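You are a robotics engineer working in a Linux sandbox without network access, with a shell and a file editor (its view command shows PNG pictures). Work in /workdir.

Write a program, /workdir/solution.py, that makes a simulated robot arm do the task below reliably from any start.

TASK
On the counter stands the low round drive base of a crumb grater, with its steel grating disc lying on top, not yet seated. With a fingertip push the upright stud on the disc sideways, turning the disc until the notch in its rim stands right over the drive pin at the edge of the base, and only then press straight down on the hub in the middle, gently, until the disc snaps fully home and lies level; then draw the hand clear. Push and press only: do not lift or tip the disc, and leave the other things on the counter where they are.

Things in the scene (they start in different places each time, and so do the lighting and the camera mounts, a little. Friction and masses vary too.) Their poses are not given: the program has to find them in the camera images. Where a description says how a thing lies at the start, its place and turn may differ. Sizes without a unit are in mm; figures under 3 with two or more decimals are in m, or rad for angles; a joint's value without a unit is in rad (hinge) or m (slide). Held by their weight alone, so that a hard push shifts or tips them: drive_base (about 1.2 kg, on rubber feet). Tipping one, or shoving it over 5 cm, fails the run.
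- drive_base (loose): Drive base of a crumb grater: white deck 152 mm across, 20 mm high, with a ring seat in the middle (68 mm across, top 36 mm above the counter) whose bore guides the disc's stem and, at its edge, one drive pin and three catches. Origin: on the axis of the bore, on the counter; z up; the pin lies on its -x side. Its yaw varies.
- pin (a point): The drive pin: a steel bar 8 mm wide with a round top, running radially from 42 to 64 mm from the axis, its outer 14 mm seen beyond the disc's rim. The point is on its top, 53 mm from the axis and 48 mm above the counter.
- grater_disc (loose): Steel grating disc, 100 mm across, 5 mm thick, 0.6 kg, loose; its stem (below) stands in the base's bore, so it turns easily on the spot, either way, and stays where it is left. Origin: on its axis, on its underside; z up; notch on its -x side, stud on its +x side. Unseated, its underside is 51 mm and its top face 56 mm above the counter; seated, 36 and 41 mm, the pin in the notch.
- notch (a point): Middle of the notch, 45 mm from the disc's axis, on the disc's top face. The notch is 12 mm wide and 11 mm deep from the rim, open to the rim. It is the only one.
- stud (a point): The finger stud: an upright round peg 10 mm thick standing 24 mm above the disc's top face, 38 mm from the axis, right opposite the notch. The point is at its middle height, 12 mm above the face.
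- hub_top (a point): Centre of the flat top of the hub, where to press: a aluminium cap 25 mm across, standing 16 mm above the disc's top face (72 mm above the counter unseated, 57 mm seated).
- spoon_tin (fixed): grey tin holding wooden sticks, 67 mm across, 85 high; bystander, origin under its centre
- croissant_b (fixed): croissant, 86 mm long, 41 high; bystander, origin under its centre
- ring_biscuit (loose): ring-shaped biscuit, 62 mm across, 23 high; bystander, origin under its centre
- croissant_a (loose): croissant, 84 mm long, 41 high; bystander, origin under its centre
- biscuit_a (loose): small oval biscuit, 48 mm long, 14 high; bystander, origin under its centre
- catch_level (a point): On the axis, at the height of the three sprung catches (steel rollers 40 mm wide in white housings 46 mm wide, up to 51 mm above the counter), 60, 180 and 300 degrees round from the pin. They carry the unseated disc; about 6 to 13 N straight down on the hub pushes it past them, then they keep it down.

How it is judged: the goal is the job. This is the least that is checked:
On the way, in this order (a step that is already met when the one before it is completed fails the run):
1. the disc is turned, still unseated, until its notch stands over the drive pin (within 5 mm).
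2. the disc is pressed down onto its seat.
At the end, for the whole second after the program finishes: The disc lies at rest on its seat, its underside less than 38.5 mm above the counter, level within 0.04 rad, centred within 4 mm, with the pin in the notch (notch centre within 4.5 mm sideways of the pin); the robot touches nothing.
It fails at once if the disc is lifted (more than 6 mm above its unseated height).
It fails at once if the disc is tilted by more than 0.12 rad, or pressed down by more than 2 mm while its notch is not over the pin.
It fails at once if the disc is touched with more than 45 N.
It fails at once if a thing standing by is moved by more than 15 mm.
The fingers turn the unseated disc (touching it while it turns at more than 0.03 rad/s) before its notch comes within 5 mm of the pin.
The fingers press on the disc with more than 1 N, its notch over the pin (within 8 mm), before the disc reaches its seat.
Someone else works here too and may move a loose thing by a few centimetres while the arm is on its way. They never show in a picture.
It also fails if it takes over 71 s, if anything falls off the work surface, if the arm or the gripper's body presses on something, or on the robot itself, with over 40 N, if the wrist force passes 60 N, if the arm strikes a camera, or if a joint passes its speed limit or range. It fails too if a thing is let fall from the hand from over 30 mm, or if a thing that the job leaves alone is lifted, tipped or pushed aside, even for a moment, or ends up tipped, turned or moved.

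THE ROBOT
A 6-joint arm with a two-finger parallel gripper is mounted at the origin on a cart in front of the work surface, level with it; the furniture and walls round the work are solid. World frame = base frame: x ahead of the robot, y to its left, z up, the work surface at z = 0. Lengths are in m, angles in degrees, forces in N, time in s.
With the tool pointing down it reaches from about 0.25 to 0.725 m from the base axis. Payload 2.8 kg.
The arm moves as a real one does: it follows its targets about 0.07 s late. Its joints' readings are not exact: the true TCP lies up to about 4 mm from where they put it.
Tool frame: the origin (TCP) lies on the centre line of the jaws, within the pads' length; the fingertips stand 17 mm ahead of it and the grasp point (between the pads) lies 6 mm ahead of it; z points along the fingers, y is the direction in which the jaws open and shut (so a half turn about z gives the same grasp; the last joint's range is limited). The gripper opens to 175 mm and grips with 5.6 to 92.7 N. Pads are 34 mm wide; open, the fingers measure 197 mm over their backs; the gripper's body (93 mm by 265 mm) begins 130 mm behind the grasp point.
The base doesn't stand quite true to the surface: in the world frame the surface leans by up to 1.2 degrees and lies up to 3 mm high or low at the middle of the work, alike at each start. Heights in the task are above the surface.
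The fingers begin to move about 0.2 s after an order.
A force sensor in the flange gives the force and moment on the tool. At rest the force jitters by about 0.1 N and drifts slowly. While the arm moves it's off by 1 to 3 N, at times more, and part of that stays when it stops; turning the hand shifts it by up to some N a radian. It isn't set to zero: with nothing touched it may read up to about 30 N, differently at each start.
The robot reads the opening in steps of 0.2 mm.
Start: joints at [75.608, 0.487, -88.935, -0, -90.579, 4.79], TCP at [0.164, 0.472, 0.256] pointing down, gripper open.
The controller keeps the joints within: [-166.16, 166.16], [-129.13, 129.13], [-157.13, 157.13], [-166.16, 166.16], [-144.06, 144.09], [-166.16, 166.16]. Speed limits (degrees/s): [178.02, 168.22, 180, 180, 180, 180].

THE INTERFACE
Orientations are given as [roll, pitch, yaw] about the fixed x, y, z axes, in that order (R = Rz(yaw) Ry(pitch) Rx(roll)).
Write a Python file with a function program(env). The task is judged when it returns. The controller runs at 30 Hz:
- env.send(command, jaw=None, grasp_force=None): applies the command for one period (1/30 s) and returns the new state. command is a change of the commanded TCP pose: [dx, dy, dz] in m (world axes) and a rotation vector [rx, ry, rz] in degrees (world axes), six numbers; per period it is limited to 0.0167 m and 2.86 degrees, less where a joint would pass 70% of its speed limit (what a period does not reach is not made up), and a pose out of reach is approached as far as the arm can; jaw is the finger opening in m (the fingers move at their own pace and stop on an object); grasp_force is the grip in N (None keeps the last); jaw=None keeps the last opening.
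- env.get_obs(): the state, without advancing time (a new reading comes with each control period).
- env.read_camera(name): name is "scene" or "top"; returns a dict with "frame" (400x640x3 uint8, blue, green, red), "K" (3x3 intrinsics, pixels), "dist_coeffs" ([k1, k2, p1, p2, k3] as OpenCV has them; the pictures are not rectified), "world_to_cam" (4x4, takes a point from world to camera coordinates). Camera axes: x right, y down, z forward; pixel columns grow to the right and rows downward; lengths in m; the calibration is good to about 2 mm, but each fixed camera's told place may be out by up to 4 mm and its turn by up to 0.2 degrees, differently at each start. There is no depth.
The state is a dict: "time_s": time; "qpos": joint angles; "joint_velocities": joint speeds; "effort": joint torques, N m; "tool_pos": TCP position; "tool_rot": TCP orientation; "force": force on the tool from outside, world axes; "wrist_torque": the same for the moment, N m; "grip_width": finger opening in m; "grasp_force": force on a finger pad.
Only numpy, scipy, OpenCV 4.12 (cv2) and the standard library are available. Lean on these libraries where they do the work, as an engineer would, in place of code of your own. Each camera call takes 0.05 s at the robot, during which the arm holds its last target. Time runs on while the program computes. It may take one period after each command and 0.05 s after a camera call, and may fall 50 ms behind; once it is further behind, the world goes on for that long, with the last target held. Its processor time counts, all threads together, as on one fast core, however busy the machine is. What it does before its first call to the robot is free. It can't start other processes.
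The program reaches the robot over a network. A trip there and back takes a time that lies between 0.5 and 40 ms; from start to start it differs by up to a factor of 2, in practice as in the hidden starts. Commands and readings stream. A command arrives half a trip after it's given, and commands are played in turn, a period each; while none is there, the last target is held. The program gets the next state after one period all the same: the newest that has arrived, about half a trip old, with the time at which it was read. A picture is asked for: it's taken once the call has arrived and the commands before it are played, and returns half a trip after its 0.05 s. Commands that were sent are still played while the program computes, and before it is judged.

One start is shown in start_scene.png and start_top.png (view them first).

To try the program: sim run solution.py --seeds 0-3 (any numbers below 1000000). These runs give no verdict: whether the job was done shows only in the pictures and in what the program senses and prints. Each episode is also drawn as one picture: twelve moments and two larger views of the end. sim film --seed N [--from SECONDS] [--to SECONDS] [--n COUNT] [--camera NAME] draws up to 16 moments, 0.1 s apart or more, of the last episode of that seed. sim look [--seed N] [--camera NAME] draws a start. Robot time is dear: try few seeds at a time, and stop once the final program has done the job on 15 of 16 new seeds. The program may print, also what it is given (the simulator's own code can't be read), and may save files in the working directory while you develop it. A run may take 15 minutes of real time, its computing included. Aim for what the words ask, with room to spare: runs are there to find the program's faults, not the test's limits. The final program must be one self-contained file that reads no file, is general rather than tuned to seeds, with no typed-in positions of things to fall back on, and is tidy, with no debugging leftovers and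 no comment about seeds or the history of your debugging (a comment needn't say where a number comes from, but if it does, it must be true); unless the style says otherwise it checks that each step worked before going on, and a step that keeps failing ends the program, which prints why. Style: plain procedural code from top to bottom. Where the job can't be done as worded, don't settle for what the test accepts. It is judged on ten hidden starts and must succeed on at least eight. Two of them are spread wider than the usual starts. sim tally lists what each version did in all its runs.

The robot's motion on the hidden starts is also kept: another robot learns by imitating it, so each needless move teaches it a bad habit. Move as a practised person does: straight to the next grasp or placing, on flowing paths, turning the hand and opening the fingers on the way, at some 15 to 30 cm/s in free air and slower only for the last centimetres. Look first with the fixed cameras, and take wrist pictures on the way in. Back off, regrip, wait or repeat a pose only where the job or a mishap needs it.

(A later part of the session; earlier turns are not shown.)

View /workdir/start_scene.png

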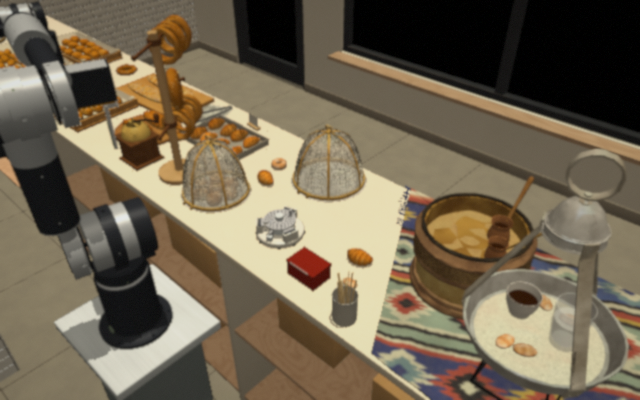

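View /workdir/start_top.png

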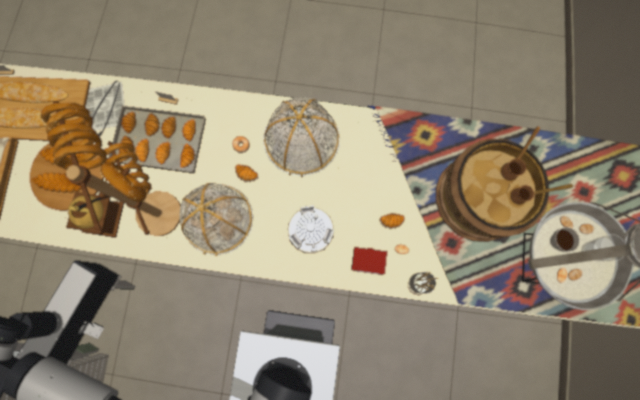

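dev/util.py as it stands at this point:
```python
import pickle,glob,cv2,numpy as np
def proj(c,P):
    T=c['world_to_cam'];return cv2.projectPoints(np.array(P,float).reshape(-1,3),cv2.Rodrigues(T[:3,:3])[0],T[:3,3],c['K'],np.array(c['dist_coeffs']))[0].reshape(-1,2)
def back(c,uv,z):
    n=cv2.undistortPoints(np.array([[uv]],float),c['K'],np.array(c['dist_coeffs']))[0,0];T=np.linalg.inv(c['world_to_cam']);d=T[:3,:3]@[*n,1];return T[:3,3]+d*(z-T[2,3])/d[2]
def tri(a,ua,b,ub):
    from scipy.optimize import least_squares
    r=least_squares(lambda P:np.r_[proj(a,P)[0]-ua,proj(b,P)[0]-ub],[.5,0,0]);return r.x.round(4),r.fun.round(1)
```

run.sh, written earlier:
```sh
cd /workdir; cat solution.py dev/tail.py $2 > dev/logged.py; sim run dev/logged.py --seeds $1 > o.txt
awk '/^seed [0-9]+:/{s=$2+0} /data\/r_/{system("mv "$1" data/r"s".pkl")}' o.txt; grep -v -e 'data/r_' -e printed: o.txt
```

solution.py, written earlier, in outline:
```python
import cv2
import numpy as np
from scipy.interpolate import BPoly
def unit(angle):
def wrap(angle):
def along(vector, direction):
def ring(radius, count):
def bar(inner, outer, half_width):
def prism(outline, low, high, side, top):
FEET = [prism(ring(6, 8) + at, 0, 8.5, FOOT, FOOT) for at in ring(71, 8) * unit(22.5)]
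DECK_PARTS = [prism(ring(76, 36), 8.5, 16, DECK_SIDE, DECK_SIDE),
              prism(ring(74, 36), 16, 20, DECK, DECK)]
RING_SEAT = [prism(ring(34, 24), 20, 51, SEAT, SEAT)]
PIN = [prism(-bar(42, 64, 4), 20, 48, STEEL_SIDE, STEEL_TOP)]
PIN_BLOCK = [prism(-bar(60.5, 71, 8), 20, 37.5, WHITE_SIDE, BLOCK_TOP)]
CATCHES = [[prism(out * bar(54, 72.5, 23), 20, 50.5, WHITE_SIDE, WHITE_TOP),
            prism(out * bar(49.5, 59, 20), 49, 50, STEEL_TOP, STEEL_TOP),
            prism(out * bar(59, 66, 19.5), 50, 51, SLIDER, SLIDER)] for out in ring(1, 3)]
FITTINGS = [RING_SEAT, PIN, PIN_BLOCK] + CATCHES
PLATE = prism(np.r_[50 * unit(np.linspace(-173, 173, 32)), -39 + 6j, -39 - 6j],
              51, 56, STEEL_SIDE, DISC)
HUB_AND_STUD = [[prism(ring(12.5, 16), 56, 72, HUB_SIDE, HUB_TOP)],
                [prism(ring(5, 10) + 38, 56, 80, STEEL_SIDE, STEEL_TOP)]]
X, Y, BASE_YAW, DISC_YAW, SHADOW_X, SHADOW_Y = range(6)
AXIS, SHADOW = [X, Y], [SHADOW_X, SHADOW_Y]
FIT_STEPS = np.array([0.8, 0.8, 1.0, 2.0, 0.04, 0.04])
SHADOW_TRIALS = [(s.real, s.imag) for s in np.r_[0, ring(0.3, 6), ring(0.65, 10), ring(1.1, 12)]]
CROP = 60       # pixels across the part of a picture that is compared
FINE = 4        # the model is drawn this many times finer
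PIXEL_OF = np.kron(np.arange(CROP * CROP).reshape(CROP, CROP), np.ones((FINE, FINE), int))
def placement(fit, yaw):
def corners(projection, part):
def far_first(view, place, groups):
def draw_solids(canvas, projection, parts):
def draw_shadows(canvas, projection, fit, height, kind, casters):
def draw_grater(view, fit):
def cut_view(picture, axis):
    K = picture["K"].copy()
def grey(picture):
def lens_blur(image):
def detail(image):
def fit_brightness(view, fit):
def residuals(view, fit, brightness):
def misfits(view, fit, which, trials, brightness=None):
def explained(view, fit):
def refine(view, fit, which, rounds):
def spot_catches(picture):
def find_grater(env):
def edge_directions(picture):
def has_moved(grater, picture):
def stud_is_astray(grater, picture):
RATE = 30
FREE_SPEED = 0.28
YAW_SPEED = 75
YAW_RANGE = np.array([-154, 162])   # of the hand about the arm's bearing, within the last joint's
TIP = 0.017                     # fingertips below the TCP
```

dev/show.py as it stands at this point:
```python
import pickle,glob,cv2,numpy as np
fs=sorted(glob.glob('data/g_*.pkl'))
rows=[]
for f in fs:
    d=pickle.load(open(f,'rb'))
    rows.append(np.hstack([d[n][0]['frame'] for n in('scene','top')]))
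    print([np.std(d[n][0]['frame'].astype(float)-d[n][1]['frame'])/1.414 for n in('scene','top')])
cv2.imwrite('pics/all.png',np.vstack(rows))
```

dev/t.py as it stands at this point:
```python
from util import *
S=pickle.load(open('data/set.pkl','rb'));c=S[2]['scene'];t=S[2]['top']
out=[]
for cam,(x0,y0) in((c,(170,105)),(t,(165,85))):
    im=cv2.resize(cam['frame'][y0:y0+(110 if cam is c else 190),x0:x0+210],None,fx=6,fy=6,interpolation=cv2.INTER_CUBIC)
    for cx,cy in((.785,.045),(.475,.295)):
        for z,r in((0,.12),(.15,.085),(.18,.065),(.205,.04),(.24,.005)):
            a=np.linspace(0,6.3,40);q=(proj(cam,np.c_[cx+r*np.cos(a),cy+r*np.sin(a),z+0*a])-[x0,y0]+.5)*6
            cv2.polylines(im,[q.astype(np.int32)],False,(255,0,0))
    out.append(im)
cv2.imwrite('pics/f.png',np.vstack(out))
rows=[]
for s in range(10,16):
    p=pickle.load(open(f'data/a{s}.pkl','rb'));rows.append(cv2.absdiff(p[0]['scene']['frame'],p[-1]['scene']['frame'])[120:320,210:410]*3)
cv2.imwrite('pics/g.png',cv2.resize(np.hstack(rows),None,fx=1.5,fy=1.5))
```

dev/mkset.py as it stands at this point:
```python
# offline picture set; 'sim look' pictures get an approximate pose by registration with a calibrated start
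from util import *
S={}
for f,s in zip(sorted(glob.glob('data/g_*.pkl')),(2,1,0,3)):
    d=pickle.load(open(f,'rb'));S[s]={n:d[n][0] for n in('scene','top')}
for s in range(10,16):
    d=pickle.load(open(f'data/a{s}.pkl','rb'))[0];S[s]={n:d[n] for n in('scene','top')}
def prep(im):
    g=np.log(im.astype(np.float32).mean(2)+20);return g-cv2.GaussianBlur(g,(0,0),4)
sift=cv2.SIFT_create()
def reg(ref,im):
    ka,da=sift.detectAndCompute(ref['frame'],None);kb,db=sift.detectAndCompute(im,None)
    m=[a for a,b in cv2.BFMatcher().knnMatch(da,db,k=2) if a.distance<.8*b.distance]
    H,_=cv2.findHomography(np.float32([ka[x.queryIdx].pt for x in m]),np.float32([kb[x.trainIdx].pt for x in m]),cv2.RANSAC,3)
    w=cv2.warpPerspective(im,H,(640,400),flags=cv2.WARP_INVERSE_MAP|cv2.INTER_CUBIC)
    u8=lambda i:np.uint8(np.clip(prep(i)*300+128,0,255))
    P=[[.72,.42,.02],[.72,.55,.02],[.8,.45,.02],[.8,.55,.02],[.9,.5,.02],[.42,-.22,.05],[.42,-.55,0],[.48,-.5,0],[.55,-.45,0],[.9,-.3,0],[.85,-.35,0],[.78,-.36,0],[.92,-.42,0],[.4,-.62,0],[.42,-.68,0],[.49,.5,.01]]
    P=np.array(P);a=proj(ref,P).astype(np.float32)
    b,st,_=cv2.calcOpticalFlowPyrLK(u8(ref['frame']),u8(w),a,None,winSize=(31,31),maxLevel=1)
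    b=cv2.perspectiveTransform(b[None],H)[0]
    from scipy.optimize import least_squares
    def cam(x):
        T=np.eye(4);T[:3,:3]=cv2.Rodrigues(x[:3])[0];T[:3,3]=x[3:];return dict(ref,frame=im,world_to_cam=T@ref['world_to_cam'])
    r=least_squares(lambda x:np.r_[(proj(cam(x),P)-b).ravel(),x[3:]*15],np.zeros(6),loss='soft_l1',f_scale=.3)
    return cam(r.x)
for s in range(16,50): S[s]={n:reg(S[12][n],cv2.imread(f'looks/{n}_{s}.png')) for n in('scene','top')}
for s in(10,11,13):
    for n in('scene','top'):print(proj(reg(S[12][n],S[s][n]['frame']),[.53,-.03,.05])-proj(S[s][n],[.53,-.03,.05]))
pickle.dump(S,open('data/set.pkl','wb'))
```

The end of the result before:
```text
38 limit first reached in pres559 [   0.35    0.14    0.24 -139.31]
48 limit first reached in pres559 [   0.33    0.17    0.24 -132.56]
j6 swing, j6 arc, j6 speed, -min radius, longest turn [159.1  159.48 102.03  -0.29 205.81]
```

```bash
cd /workdir; sim run solution.py --seeds 100-107 | grep -v -e printed: -e drawn
cat > dev/ends.py <<'E'
import cv2,glob,sys,numpy as np
t=[]
for s in range(int(sys.argv[1]),int(sys.argv[1])+8):
    im=cv2.imread(sorted(glob.glob(f'pics/film_*_{s}.png'))[-1]);t.append(cv2.resize(im[850:965,820:935],None,fx=4,fy=4,interpolation=cv2.INTER_CUBIC))
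cv2.imwrite('pics/all.png',np.vstack([np.hstack(t[:4]),np.hstack(t[4:])]))
E
python3 dev/ends.py 100; cp pics/film_*_100.png pics/f.png; sed -n '/- moving/,$p' solution.py
```

View /workdir/pics/all.png

View /workdir/pics/f.png

```text
seed 100: ran (13.07 s, 0.42 s of it while the program computed)
  peaks (forces smoothed over 0.04 s; joint_speed as a share of its limit): {'wrist_N': 6.29, 'joint_speed': 0.43}
    The disc is seated.
seed 101: ran (14.44 s, 0.88 s of it while the program computed)
  peaks (forces smoothed over 0.04 s; joint_speed as a share of its limit): {'wrist_N': 8.03, 'joint_speed': 0.45}
    The disc is seated.
seed 102: ran (14.26 s, 0.82 s of it while the program computed)
  peaks (forces smoothed over 0.04 s; joint_speed as a share of its limit): {'wrist_N': 6.45, 'joint_speed': 0.45}
    The disc is seated.
seed 103: ran (13.96 s, 0.72 s of it while the program computed)
  peaks (forces smoothed over 0.04 s; joint_speed as a share of its limit): {'wrist_N': 6.59, 'joint_speed': 0.43}
    The disc is seated.
seed 104: ran (13.19 s, 0.62 s of it while the program computed)
  peaks (forces smoothed over 0.04 s; joint_speed as a share of its limit): {'wrist_N': 8.45, 'joint_speed': 0.49}
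    The disc is seated.
seed 105: ran (12.97 s, 0.54 s of it while the program computed)
  peaks (forces smoothed over 0.04 s; joint_speed as a share of its limit): {'wrist_N': 7.35, 'joint_speed': 0.45}
    The disc is seated.
seed 106: ran (3.24 s, 1.57 s of it while the program computed)
  peaks (forces smoothed over 0.04 s; joint_speed as a share of its limit): {'wrist_N': 0.04, 'joint_speed': 0.0}
    Stopped, the disc is not lined up: the cameras do not agree on the grater
seed 107: ran (13.57 s, 0.95 s of it while the program computed)
  peaks (forces smoothed over 0.04 s; joint_speed as a share of its limit): {'wrist_N': 6.9, 'joint_speed': 0.41}
    The disc is seated.
8 run
# ---------------------------------------------------------------- moving (m)

RATE = 30
FREE_SPEED = 0.28
YAW_SPEED = 75
YAW_RANGE = np.array([-154, 162])   # of the hand about the arm's bearing, within the last joint's

TIP = 0.017                     # fingertips below the TCP
HALF_WIDTH = 0.017              # of the shut fingertips, along the tool's x
HALF_THICKNESS = 0.0112         # and along its y
GIVE = 0.0007                   # how far the hub yields before a touch is felt
HUB_RADIUS, STUD_RADIUS, STUD_ORBIT = 0.0125, 0.005, 0.038
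HUB_Z, SEAT_TRAVEL = 0.072 + TIP, 0.015
PUSH_Z = 0.0635 + TIP           # fingertips between the disc's face and the hub's top
HOVER_Z = 0.102 + TIP           # fingertips clear above the stud
ORBIT = 0.040                   # of the TCP round the axis
# With the hand's edge facing the axis, the stud runs this far ahead of the TCP.
STUD_LEAD = np.degrees(np.arcsin((HALF_THICKNESS + STUD_RADIUS) / STUD_ORBIT))
LANDING_GAP = 22                # further behind the stud where the fingers come down
LINED_UP = 2                    # the notch clears the pin within this angle


def pose_at(point, z, yaw):
    return np.array([point.real, point.imag, z, yaw])


def step(env, target, pose):
    """Send the shut, downward hand to pose = (x, y, z, yaw); target tracks what was sent."""
    change = pose - target
    target[:] = pose
    return env.send([*change[:3], 0, 0, change[3]], jaw=0.0, grasp_force=30)


def curve(*poses):
    """Bezier curve from the first pose to the last, drawn towards those between."""
    return BPoly(np.array(poses)[:, None], [0, 1])(np.linspace(0, 1, 100))


def arc(axis, bearings, yaws):
    points = axis + ORBIT * unit(np.linspace(*bearings, 100))
    return np.c_[points.real, points.imag, np.full(100, PUSH_Z), np.linspace(*yaws, 100)]


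def timed(path, speed, ramp):
    """One pose a period along the path, corners rounded, easing in and out over ramp seconds."""
    legs = np.diff(path, axis=0)
    clock = np.r_[0, np.cumsum(np.maximum(np.linalg.norm(legs[:, :3], axis=1) / speed,
                                          np.abs(legs[:, 3]) / YAW_SPEED))]
    window = np.hanning(round(ramp * RATE) + 2)[1:-1]
    times = np.arange(2 - len(window), clock[-1] * RATE + len(window)) / RATE
    return np.column_stack([np.convolve(np.interp(times, clock, column), window / window.sum(),
                                        "valid") for column in path.T])


def follow(env, target, path, speed, ramp=0.35):
    """Follow the path; False if a knock stopped it. A knock is a sudden change of force,
    as the sensor's zero wanders while the hand turns."""
    forces = []
    for pose in timed(path, speed, ramp):
        landing = PUSH_Z + 0.001 < pose[2] < target[2] < HOVER_Z - 0.012
        forces.append(step(env, target, pose)["force"])
        if np.linalg.norm(forces[-1] - np.median(forces[-12:], axis=0)) > (4 if landing else 16):
            return False
    return True


def swing(env, target, *poses):
    """A free move along a curve, the hand turning evenly on the way."""
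    path = curve(target, *poses)
    length = np.r_[0, np.cumsum(np.linalg.norm(np.diff(path[:, :3], axis=0), axis=1))]
    path[:, 3] = np.interp(length, [0, length[-1]], path[[0, -1], 3])
    return follow(env, target, path, FREE_SPEED, ramp=0.65)


# ---------------------------------------------------------------- the job

def approach(env, target, grater, point, yaw):
    """Come to hover over a point of the grater from the robot's side, clear of the tall things
    on the counter, and see that it is still there. Returns what went wrong, or None."""
    if not swing(env, target, pose_at(0.27 * unit(18), 0.25, yaw),
                 pose_at(0.9 * point, 0.19, yaw), pose_at(point, HOVER_Z, yaw)):
        return "the hand met something on the way"
    if has_moved(grater, env.read_camera("scene")):
        return "the grater was moved"
    if np.linalg.norm(env.get_obs()["tool_pos"] - target[:3]) > 0.008:
        return "the arm did not reach the grater"
    return None


def draw_back(env, target):
    """Rise and swing part of the way home, out of both cameras' sight of the grater."""
    above = np.r_[target[:2], 0.23, target[3]]
    swing(env, target, above, above, pose_at(0.34 * unit(42), 0.25, np.clip(target[3], -100, 160)))


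def plan_turn(grater, hand_yaw):
    """The shortest turn the wrist allows: its sense, and the TCP's bearing from the axis and
    the hand's yaw at landing, at the touch on the hub and at the end."""
    arm = np.angle(grater["axis"], deg=True)
    plans = []
    for sense in (1, -1):
        turn = sense * (grater["base_yaw"] - grater["disc_yaw"]) % 360
        end = grater["base_yaw"] - sense * STUD_LEAD
        bearings = end - sense * np.array([max(turn + LANDING_GAP, 90), 90, 0])
        for half_turns in range(-2, 3):
            square = bearings + 180 * half_turns
            yaws = np.clip(square, *(arm + YAW_RANGE))
            if abs(yaws[0] - square[0]) < 35 and np.array_equal(yaws[1:], square[1:]):
                effort = turn + abs(yaws[0] - square[0]) / 2 + abs(yaws[0] - hand_yaw) / 10
                plans.append((effort, sense, bearings, yaws))
    return min(plans, key=lambda plan: plan[0])[1:]


def feel_hub(env, target, axis, bearing):
    """Slide inward to a light touch on the hub. Returns the axis put right in that
    direction, or None if the hub is not where it was seen."""
    outward = unit(bearing)
    expected = (axis / outward).real + HUB_RADIUS + HALF_WIDTH - GIVE
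    forces = []
    while along(target, outward) > expected - 0.012:
        state = step(env, target, target - pose_at(outward * 0.010 / RATE, 0, 0))
        forces.append(along(state["force"], outward))
        if len(forces) > 4 and min(forces[-2:]) - np.median(forces[-18:]) > 1.8:
            step(env, target, target + pose_at(outward * 0.002, 0, 0))
            return axis + outward * (along(state["tool_pos"], outward) - expected)
    return None


def finish_push(env, target, forward):
    """The arm stops a little short of its target: creep on until its reading is there."""
    goal = along(target, forward)
    for period in range(15):
        creep = 0.0001 if period > 2 else 0
        state = step(env, target, target + pose_at(forward * creep, 0, 0))
        if along(state["tool_pos"], forward) > goal - 0.00025:
            return True
    return False


def turn_disc(env, target, grater):
    """Push the stud round until the notch is over the pin, and end above the hub.
    Returns what went wrong, or None."""
    axis = grater["axis"]
    sense, bearings, yaws = plan_turn(grater, target[3])
    trouble = approach(env, target, grater, axis + ORBIT * unit(bearings[0]), yaws[0])
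    if trouble:
        return trouble

    if not follow(env, target, np.vstack([target, arc(axis, bearings[:2], yaws[:2])]), 0.06):
        return "the fingers were blocked at the disc"
    axis = feel_hub(env, target, axis, bearings[1])
    if axis is None:
        return "the hub was not felt where it was seen"

    # The last quarter turn spirals out from the hub.
    path = arc(axis, bearings[1:], yaws[1:])
    path += np.outer(np.linspace(1, 0, len(path)) ** 6, target - path[0])
    forward = 1j * sense * unit(bearings[2])
    if not (follow(env, target, path, 0.05, ramp=0.5) and finish_push(env, target, forward)):
        return "the disc did not turn freely"

    off_stud = complex(*target[:2]) - 0.008 * forward
    if not follow(env, target, curve(target, pose_at(off_stud, PUSH_Z, yaws[2]),
                                     pose_at(off_stud, HOVER_Z, yaws[2]),
                                     pose_at(off_stud, HOVER_Z + 0.005, yaws[2]),
                                     pose_at(axis, HOVER_Z, yaws[2])), 0.15):
        return "the fingers met something on the way to the hub"
    picture = env.read_camera("scene")
    if has_moved(grater, picture):
        return "the grater shifted during the turn"
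    if stud_is_astray(grater, picture):
        return "the stud did not end opposite the pin"
    return None


def press_home(env, target):
    """Press straight down on the hub, slowing as it nears the hub and again the seat.
    Returns what went wrong, or None."""
    forces = []
    touch_z = None
    speed = 0
    while target[2] > HUB_Z - SEAT_TRAVEL - 0.014:
        if touch_z is None:
            speed = min(speed + 0.012, np.clip(6 * (target[2] - HUB_Z - 0.002), 0.015, 0.08))
        else:
            speed = np.clip(8 * (target[2] - touch_z + SEAT_TRAVEL), 0.005, 0.018)
        state = step(env, target, target - [0, 0, speed / RATE, 0])
        z = state["tool_pos"][2]
        if touch_z is None:
            forces.append(state["force"][2])
        force = state["force"][2] - np.median(forces[-12:])
        if touch_z is None and force > 3 and z < HUB_Z + 0.009:
            touch_z = z
        if touch_z is not None and touch_z - z > SEAT_TRAVEL - 0.0025 and force > 4:
            return None
        if force > 22:
            return "the disc stopped short of its seat"
    return "the seat was not felt"


def program(env):
    state = env.get_obs()
    target = np.r_[state["tool_pos"], state["tool_rot"][2]]

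    for _ in range(3):
        grater = find_grater(env)
        if grater is None:
            trouble = "the cameras do not agree on the grater"
            continue
        if abs(wrap(grater["disc_yaw"] - grater["base_yaw"])) > LINED_UP:
            trouble = turn_disc(env, target, grater)
        else:
            trouble = approach(env, target, grater, grater["axis"], min(target[3], 140))
        if trouble is None:
            break
        print("Drawing back:", trouble)
        draw_back(env, target)
    else:
        print("Stopped, the disc is not lined up:", trouble)
        return

    trouble = press_home(env, target)
    follow(env, target, curve(target, np.r_[target[:2], HOVER_Z + 0.04, target[3]]), 0.2)
    print("The disc is seated." if trouble is None else f"Stopped: {trouble}")
Traceback (most recent call last):
  File "/workdir/dev/ends.py", line 4, in <module>
    im=cv2.imread(sorted(glob.glob(f'pics/film_*_{s}.png'))[-1]);t.append(cv2.resize(im[850:965,820:935],None,fx=4,fy=4,interpolation=cv2.INTER_CUBIC))
                  ~~~~~~~~~~~~~~~~~~~~~~~~~~~~~~~~~~~~~~~~~^^^^
IndexError: list index out of range
```

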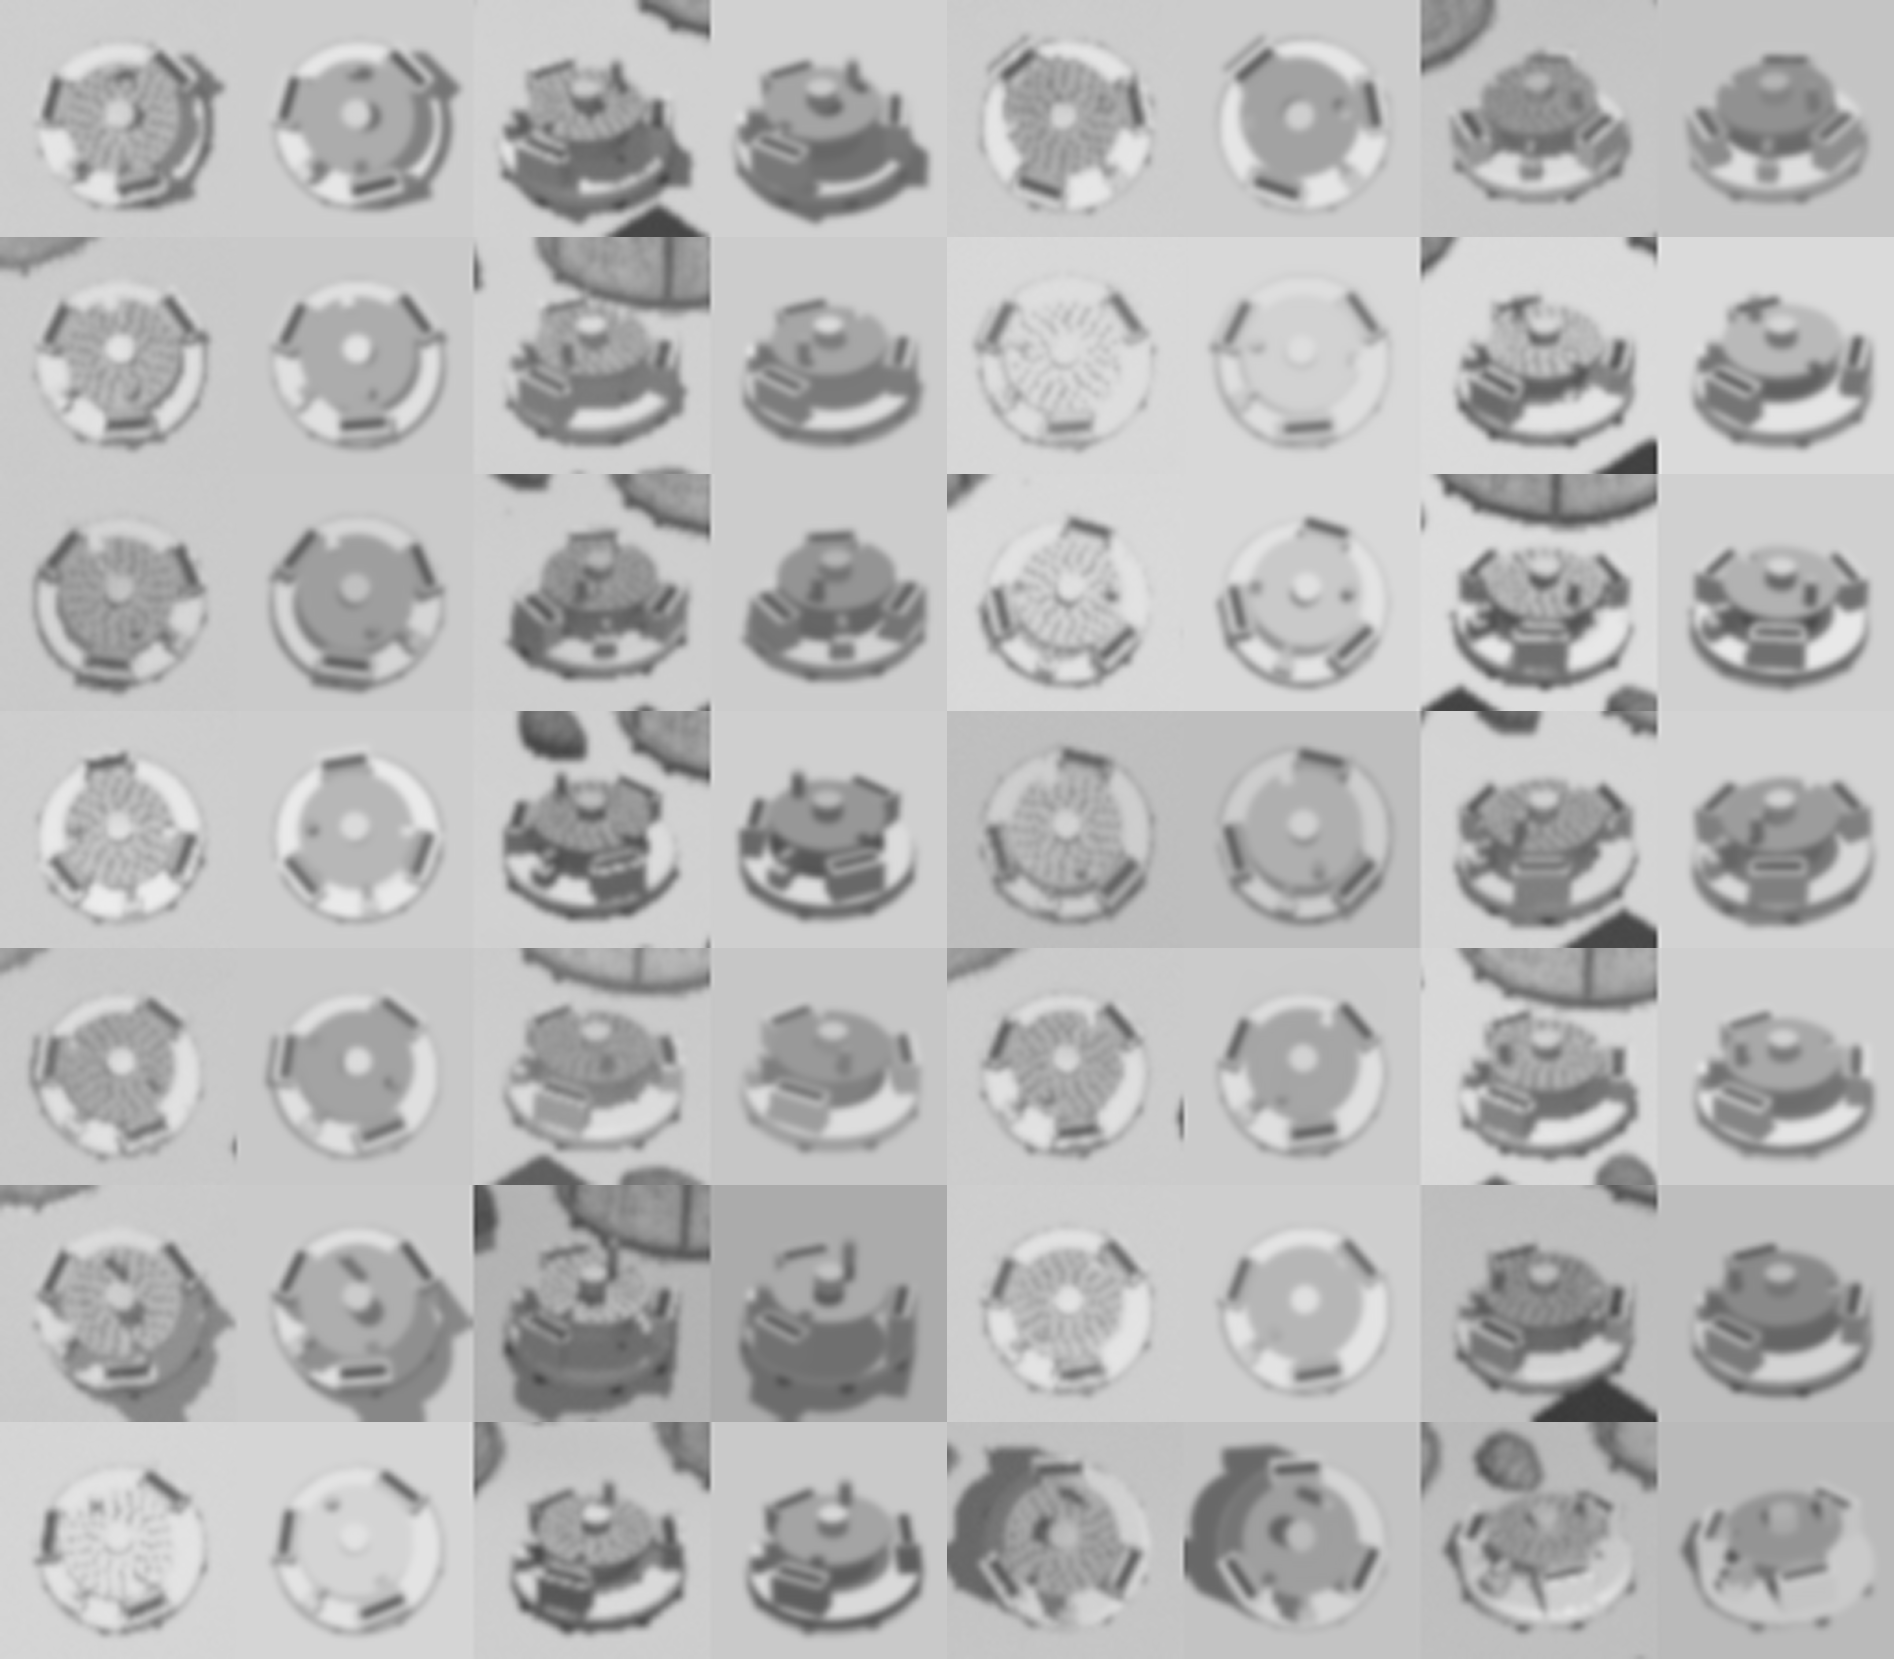

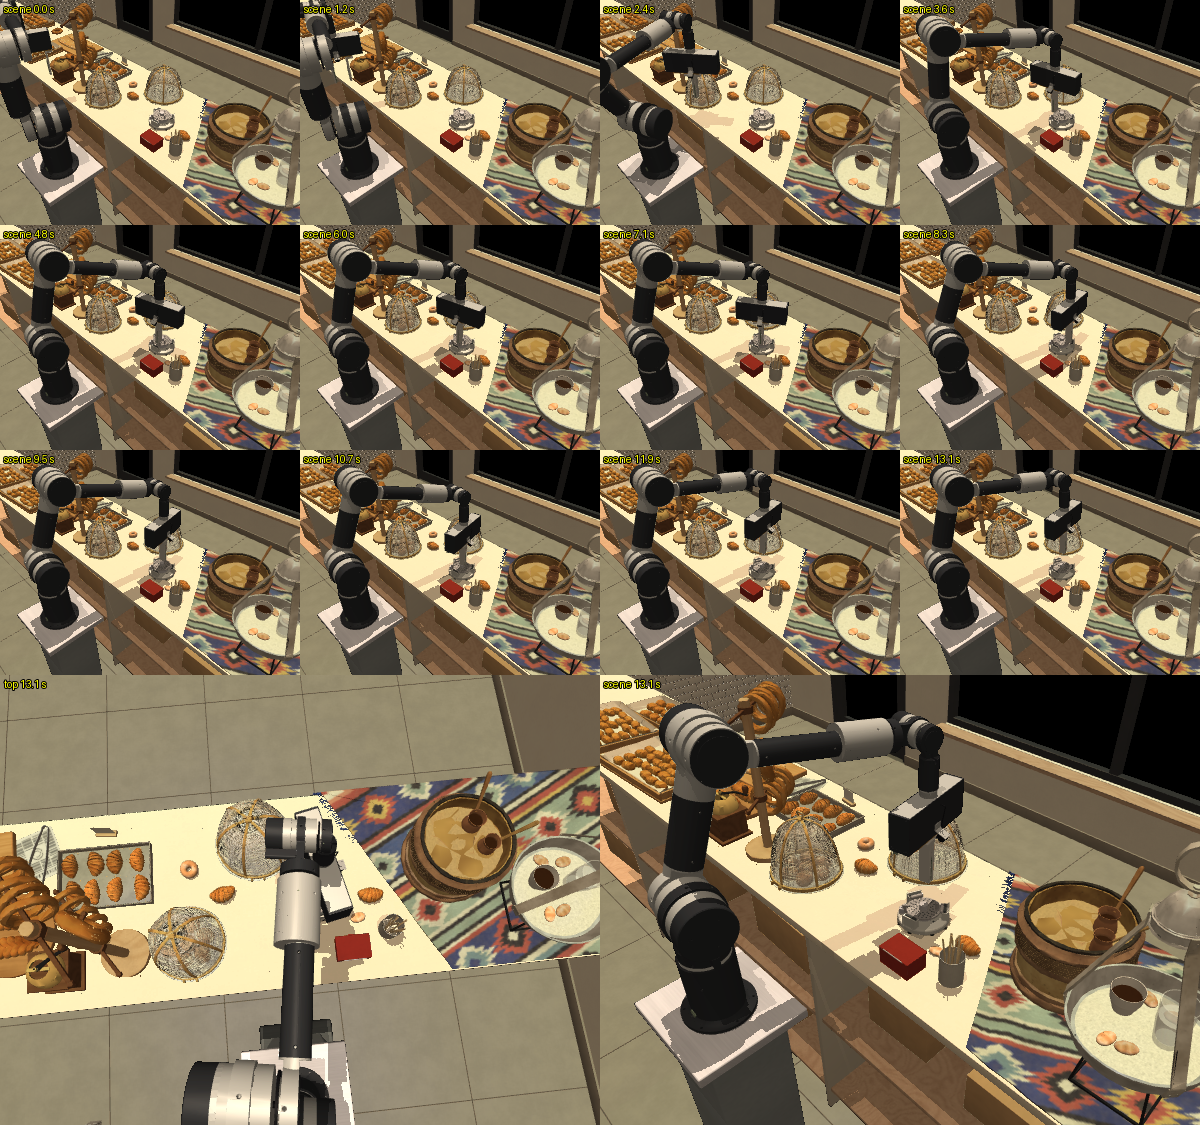

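```bash
cd /workdir; bash dev/run.sh 106
(for s in $(seq 50 99); do for c in top scene; do f=$(sim look --seed $s --camera $c | awk '{print $2}'); mv $f looks/${c}_$s.png; done; done)
sed -i "s/range(16,50)/range(16,100)/; s/^pickle.dump(S/S[106]={n:p for n,_,p in pickle.load(open('data\/r106.pkl','rb'))['pics'][:2]}\npickle.dump(S/" dev/mkset.py; python3 dev/mkset.py >/dev/null
cat > dev/off2.py <<'E'
import sys;sys.path.insert(0,'.')
from util import *
import solution as s,time
from multiprocessing import Pool
np.set_printoptions(suppress=True,linewidth=220,precision=2)
S=pickle.load(open('data/set.pkl','rb'))
class E:
    def read_camera(self,n):return self.d[n]
def one(k):
    e=E();e.d=S[k];V={}
    def prof(f,ev,a):
        if ev=='return' and f.f_code.co_name=='find_grater':V.update(f.f_locals)
    sys.setprofile(prof);g=s.find_grater(e);sys.setprofile(None)
    b=V['both'];st=V['costs'];i=st.argmin();pin=sum(s.misfits(v,f,2,f[2]+np.array([0,120,240])) for v,f in b)
    ims=[]
    for v,f in b:ims+=[v['grey'],s.lens_blur(cv2.resize(cv2.LUT(s.draw_grater(v,f),s.fit_brightness(v,f)),(60,60),interpolation=cv2.INTER_AREA))]
    c=[s.explained(s.cut_view(e.d['top'],f[:2]),f) for f in s.spot_catches(e.d['top'])]
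    return dict(k=k,ok=g is not None,fit=V['top_fit'],apart=V['apart'],ex=np.array([s.explained(*x) for x in b]),stud=np.roll(st,-i)[3:-2].min()-st[i],pin=pin[1:].min()-pin[0],rank=int(np.argmax(c)),cand=np.sort(c)[-2:],im=np.hstack(ims))
R=Pool(4).map(one,S);print(sum(r['ok'] for r in R),'of',len(R),'yaw apart rms',np.sqrt(np.mean([r['apart'][2]**2 for r in R if r['ok']])))
bad=[r['k'] for r in R if not r['ok']]
for key in(lambda r:r['stud'],lambda r:r['pin'],lambda r:r['ex'].min(),lambda r:-r['apart'][2],lambda r:r['cand'][1]-r['cand'][0],lambda r:-r['rank']):bad+=[r['k'] for r in sorted(R,key=key)[:3]]
B=[next(r for r in R if r['k']==k) for k in dict.fromkeys(bad)]
for r in B:print(*[f'{a} {np.round(v,2)}' for a,v in r.items() if a!='im'])
ims=[cv2.putText(np.uint8(cv2.resize(r['im'],None,fx=3.8,fy=3.8,interpolation=cv2.INTER_CUBIC).clip(0,255)),str(r['k']),(5,20),0,.7,0) for r in B[:12]];ims+=[ims[0]*0]*(12-len(ims))
cv2.imwrite('pics/all.png',np.hstack([np.vstack(ims[:6]),np.vstack(ims[6:])]))
E
OMP_NUM_THREADS=1 OPENBLAS_NUM_THREADS=1 python3 dev/off2.py
```

View /workdir/pics/all.png

```text
seed 106: ran (3.53 s, 1.87 s of it while the program computed)
  peaks (forces smoothed over 0.04 s; joint_speed as a share of its limit): {'wrist_N': 0.04, 'joint_speed': 0.0}
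    Stopped, the disc is not lined up: the cameras do not agree on the grater
1 run
93 of 95 yaw apart rms 0.3610658733770997
Traceback (most recent call last):
  File "/workdir/dev/off2.py", line 23, in <module>
    for r in B:print(*[f'{a} {np.round(v,2)}' for a,v in r.items() if a!='im'])
                              ~~~~~~~~^^^^^
numpy._core._exceptions._UFuncOutputCastingError: Cannot cast ufunc 'multiply' output from dtype('float64') to dtype('bool') with casting rule 'same_kind'
```

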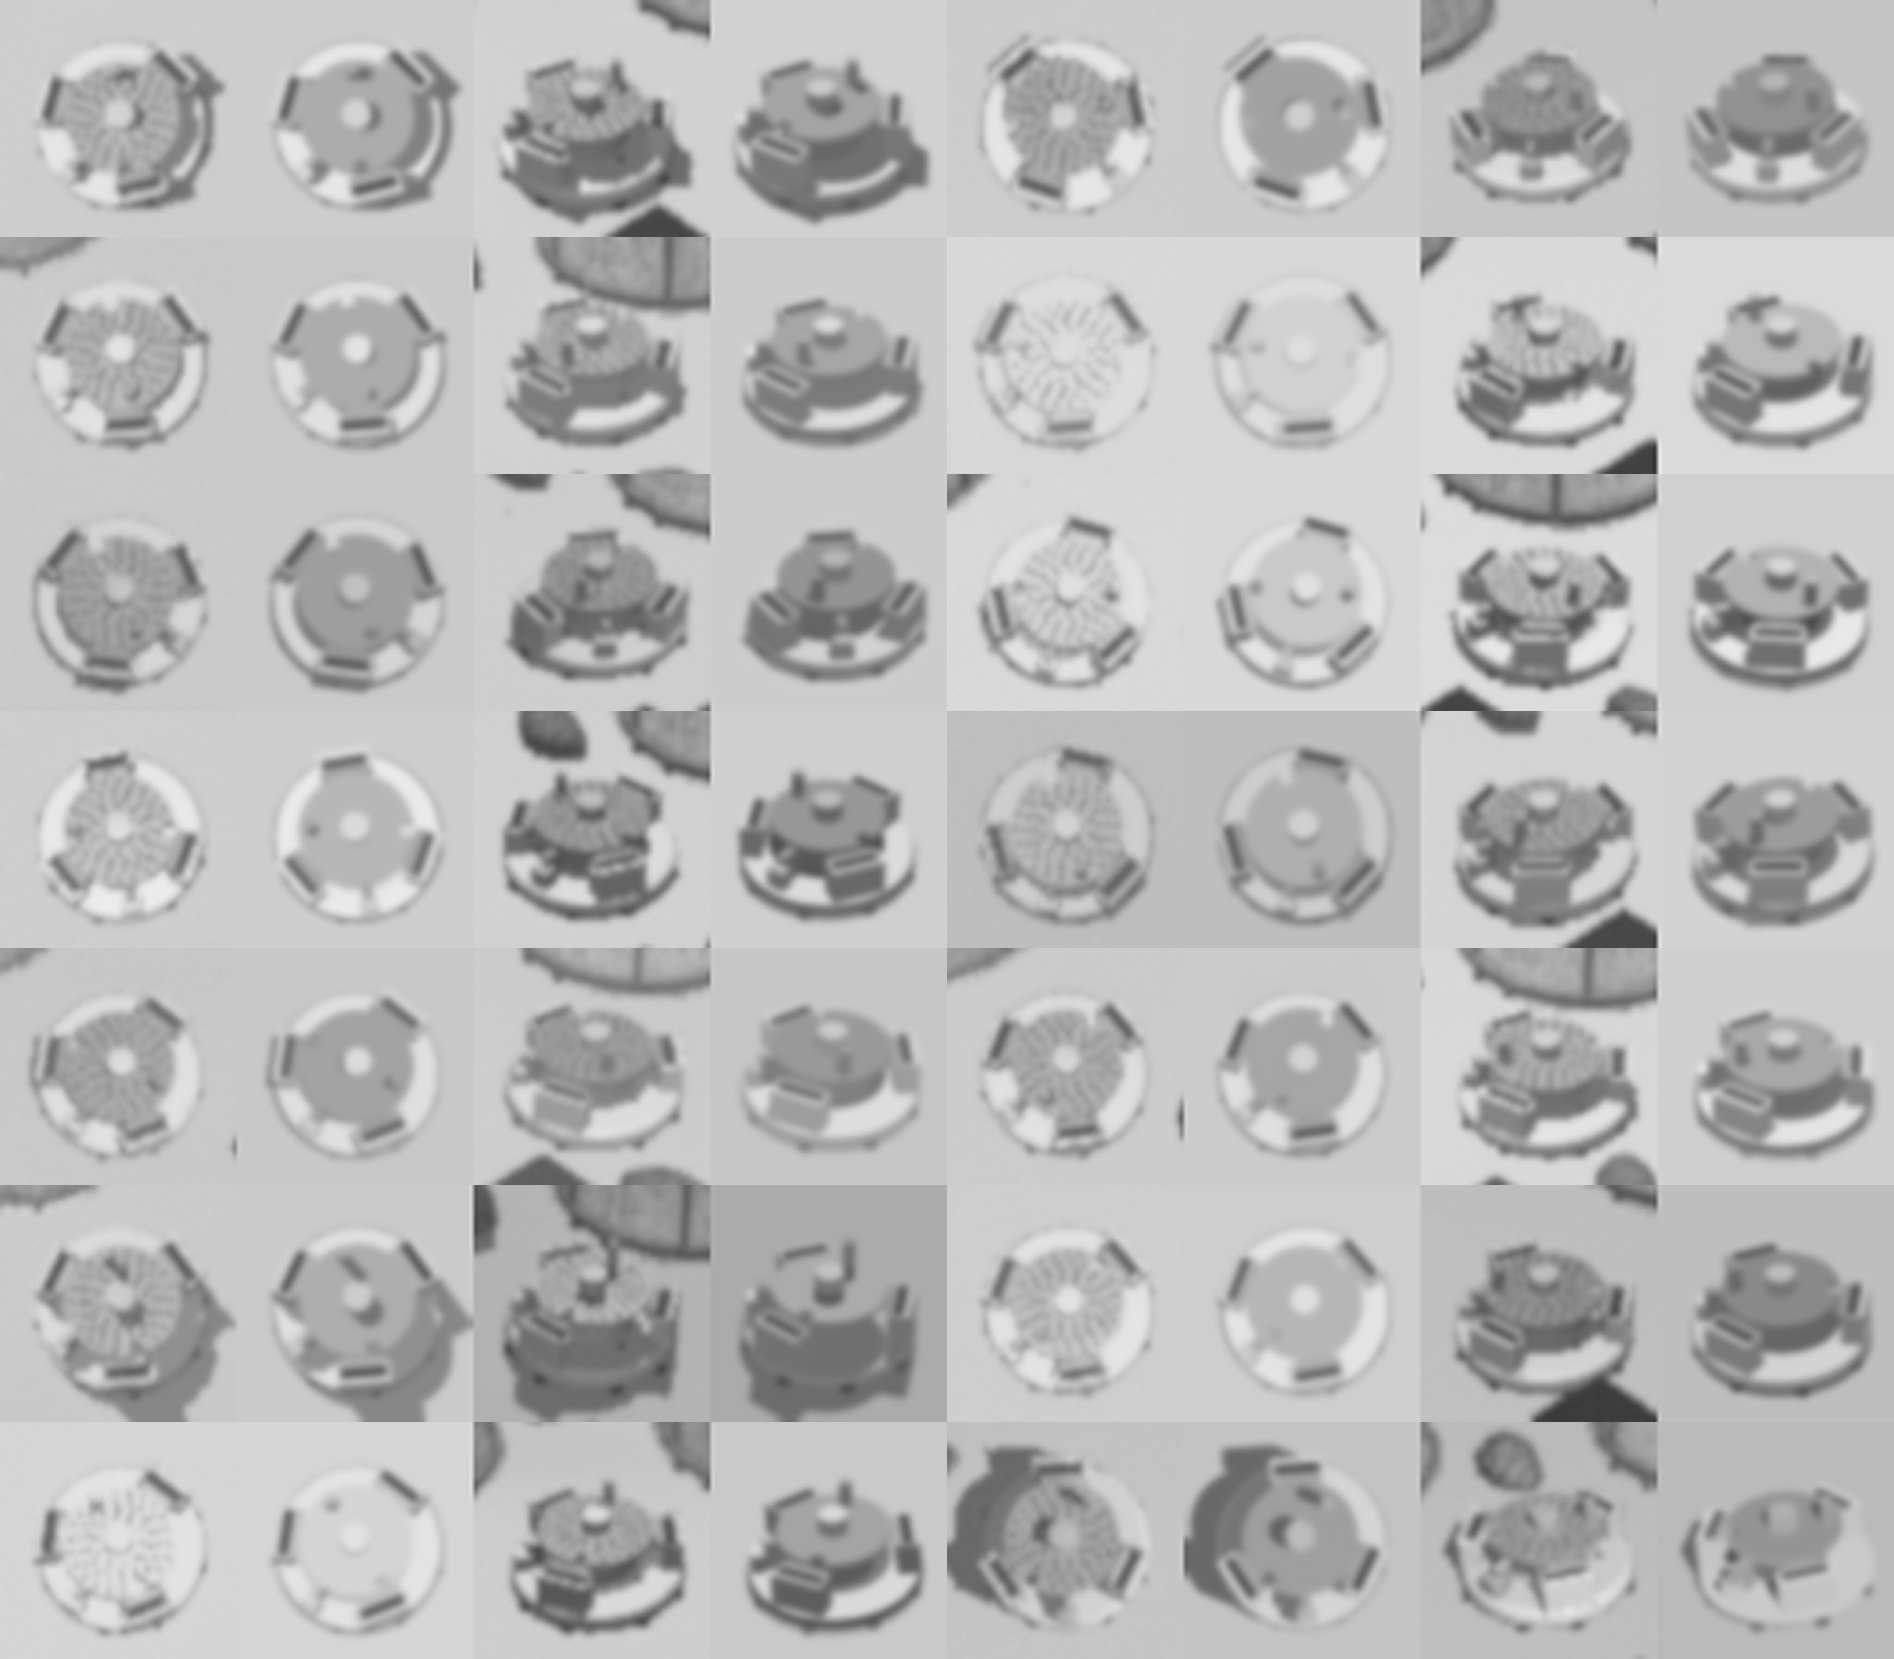

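```bash
cd /workdir; rm pics/all.png; sed -i 's/ok=g is not None/ok=int(g is not None)/' dev/off2.py; OMP_NUM_THREADS=1 OPENBLAS_NUM_THREADS=1 python3 dev/off2.py
```

View /workdir/pics/all.png

```text
93 of 95 yaw apart rms 0.3610658733770997
k 94 ok 0 fit [463.93 273.09  42.91 294.36  -1.06  -0.56] apart [11.98  1.71  0.07  6.44  2.05  0.07] ex [0.06 0.09] stud 1.190000057220459 pin 87.37999725341797 rank 7 cand [0.   0.02]
k 106 ok 0 fit [532.27  30.7  115.77  82.98  -0.07  -0.31] apart [3.25 7.5  0.53 1.3  1.11 0.25] ex [0.25 0.16] stud 56.2400016784668 pin 113.94000244140625 rank 1 cand [0.03 0.06]
k 79 ok 1 fit [502.91 -40.28 306.56  90.61  -0.1   -0.02] apart [0.1  8.3  0.04 0.71 0.37 0.17] ex [0.74 0.55] stud 11.619999885559082 pin 397.92999267578125 rank 1 cand [0.02 0.52]
k 70 ok 1 fit [469.41 -44.31  53.59 256.46   1.3   -0.04] apart [ 2.44 10.29  0.65  2.54  1.59  0.15] ex [0.31 0.27] stud 21.030000686645508 pin 178.9499969482422 rank 1 cand [0.01 0.19]
k 76 ok 1 fit [470.74  58.8   25.08 338.86  -1.31  -0.01] apart [1.16 7.21 1.32 3.34 0.01 0.04] ex [0.61 0.53] stud 118.06999969482422 pin 401.69000244140625 rank 0 cand [-0.09  0.26]
k 86 ok 1 fit [ 614.34 -173.74  345.34   59.55   -0.17    0.99] apart [1.46 8.82 0.89 3.05 0.06 0.06] ex [0.58 0.32] stud 113.55999755859375 pin 535.8400268554688 rank 0 cand [-0.15  0.22]
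k 2 ok 1 fit [513.47 -24.55 312.73   4.21  -0.01  -0.5 ] apart [4.93 4.41 0.77 1.42 0.   0.01] ex [0.64 0.56] stud 288.260009765625 pin 499.6000061035156 rank 0 cand [0.   0.28]
k 25 ok 1 fit [ 599.79 -115.42  344.7   248.66   -1.05   -0.1 ] apart [1.7  8.56 0.24 0.74 0.04 0.03] ex [0.56 0.54] stud 219.6999969482422 pin 299.739990234375 rank 0 cand [0.03 0.14]
k 10 ok 1 fit [593.03 -90.32 319.7  238.3    0.13   0.15] apart [4.38 1.9  0.02 1.74 0.05 0.15] ex [0.7  0.68] stud 85.83000183105469 pin 388.9100036621094 rank 1 cand [-0.02  0.5 ]
```

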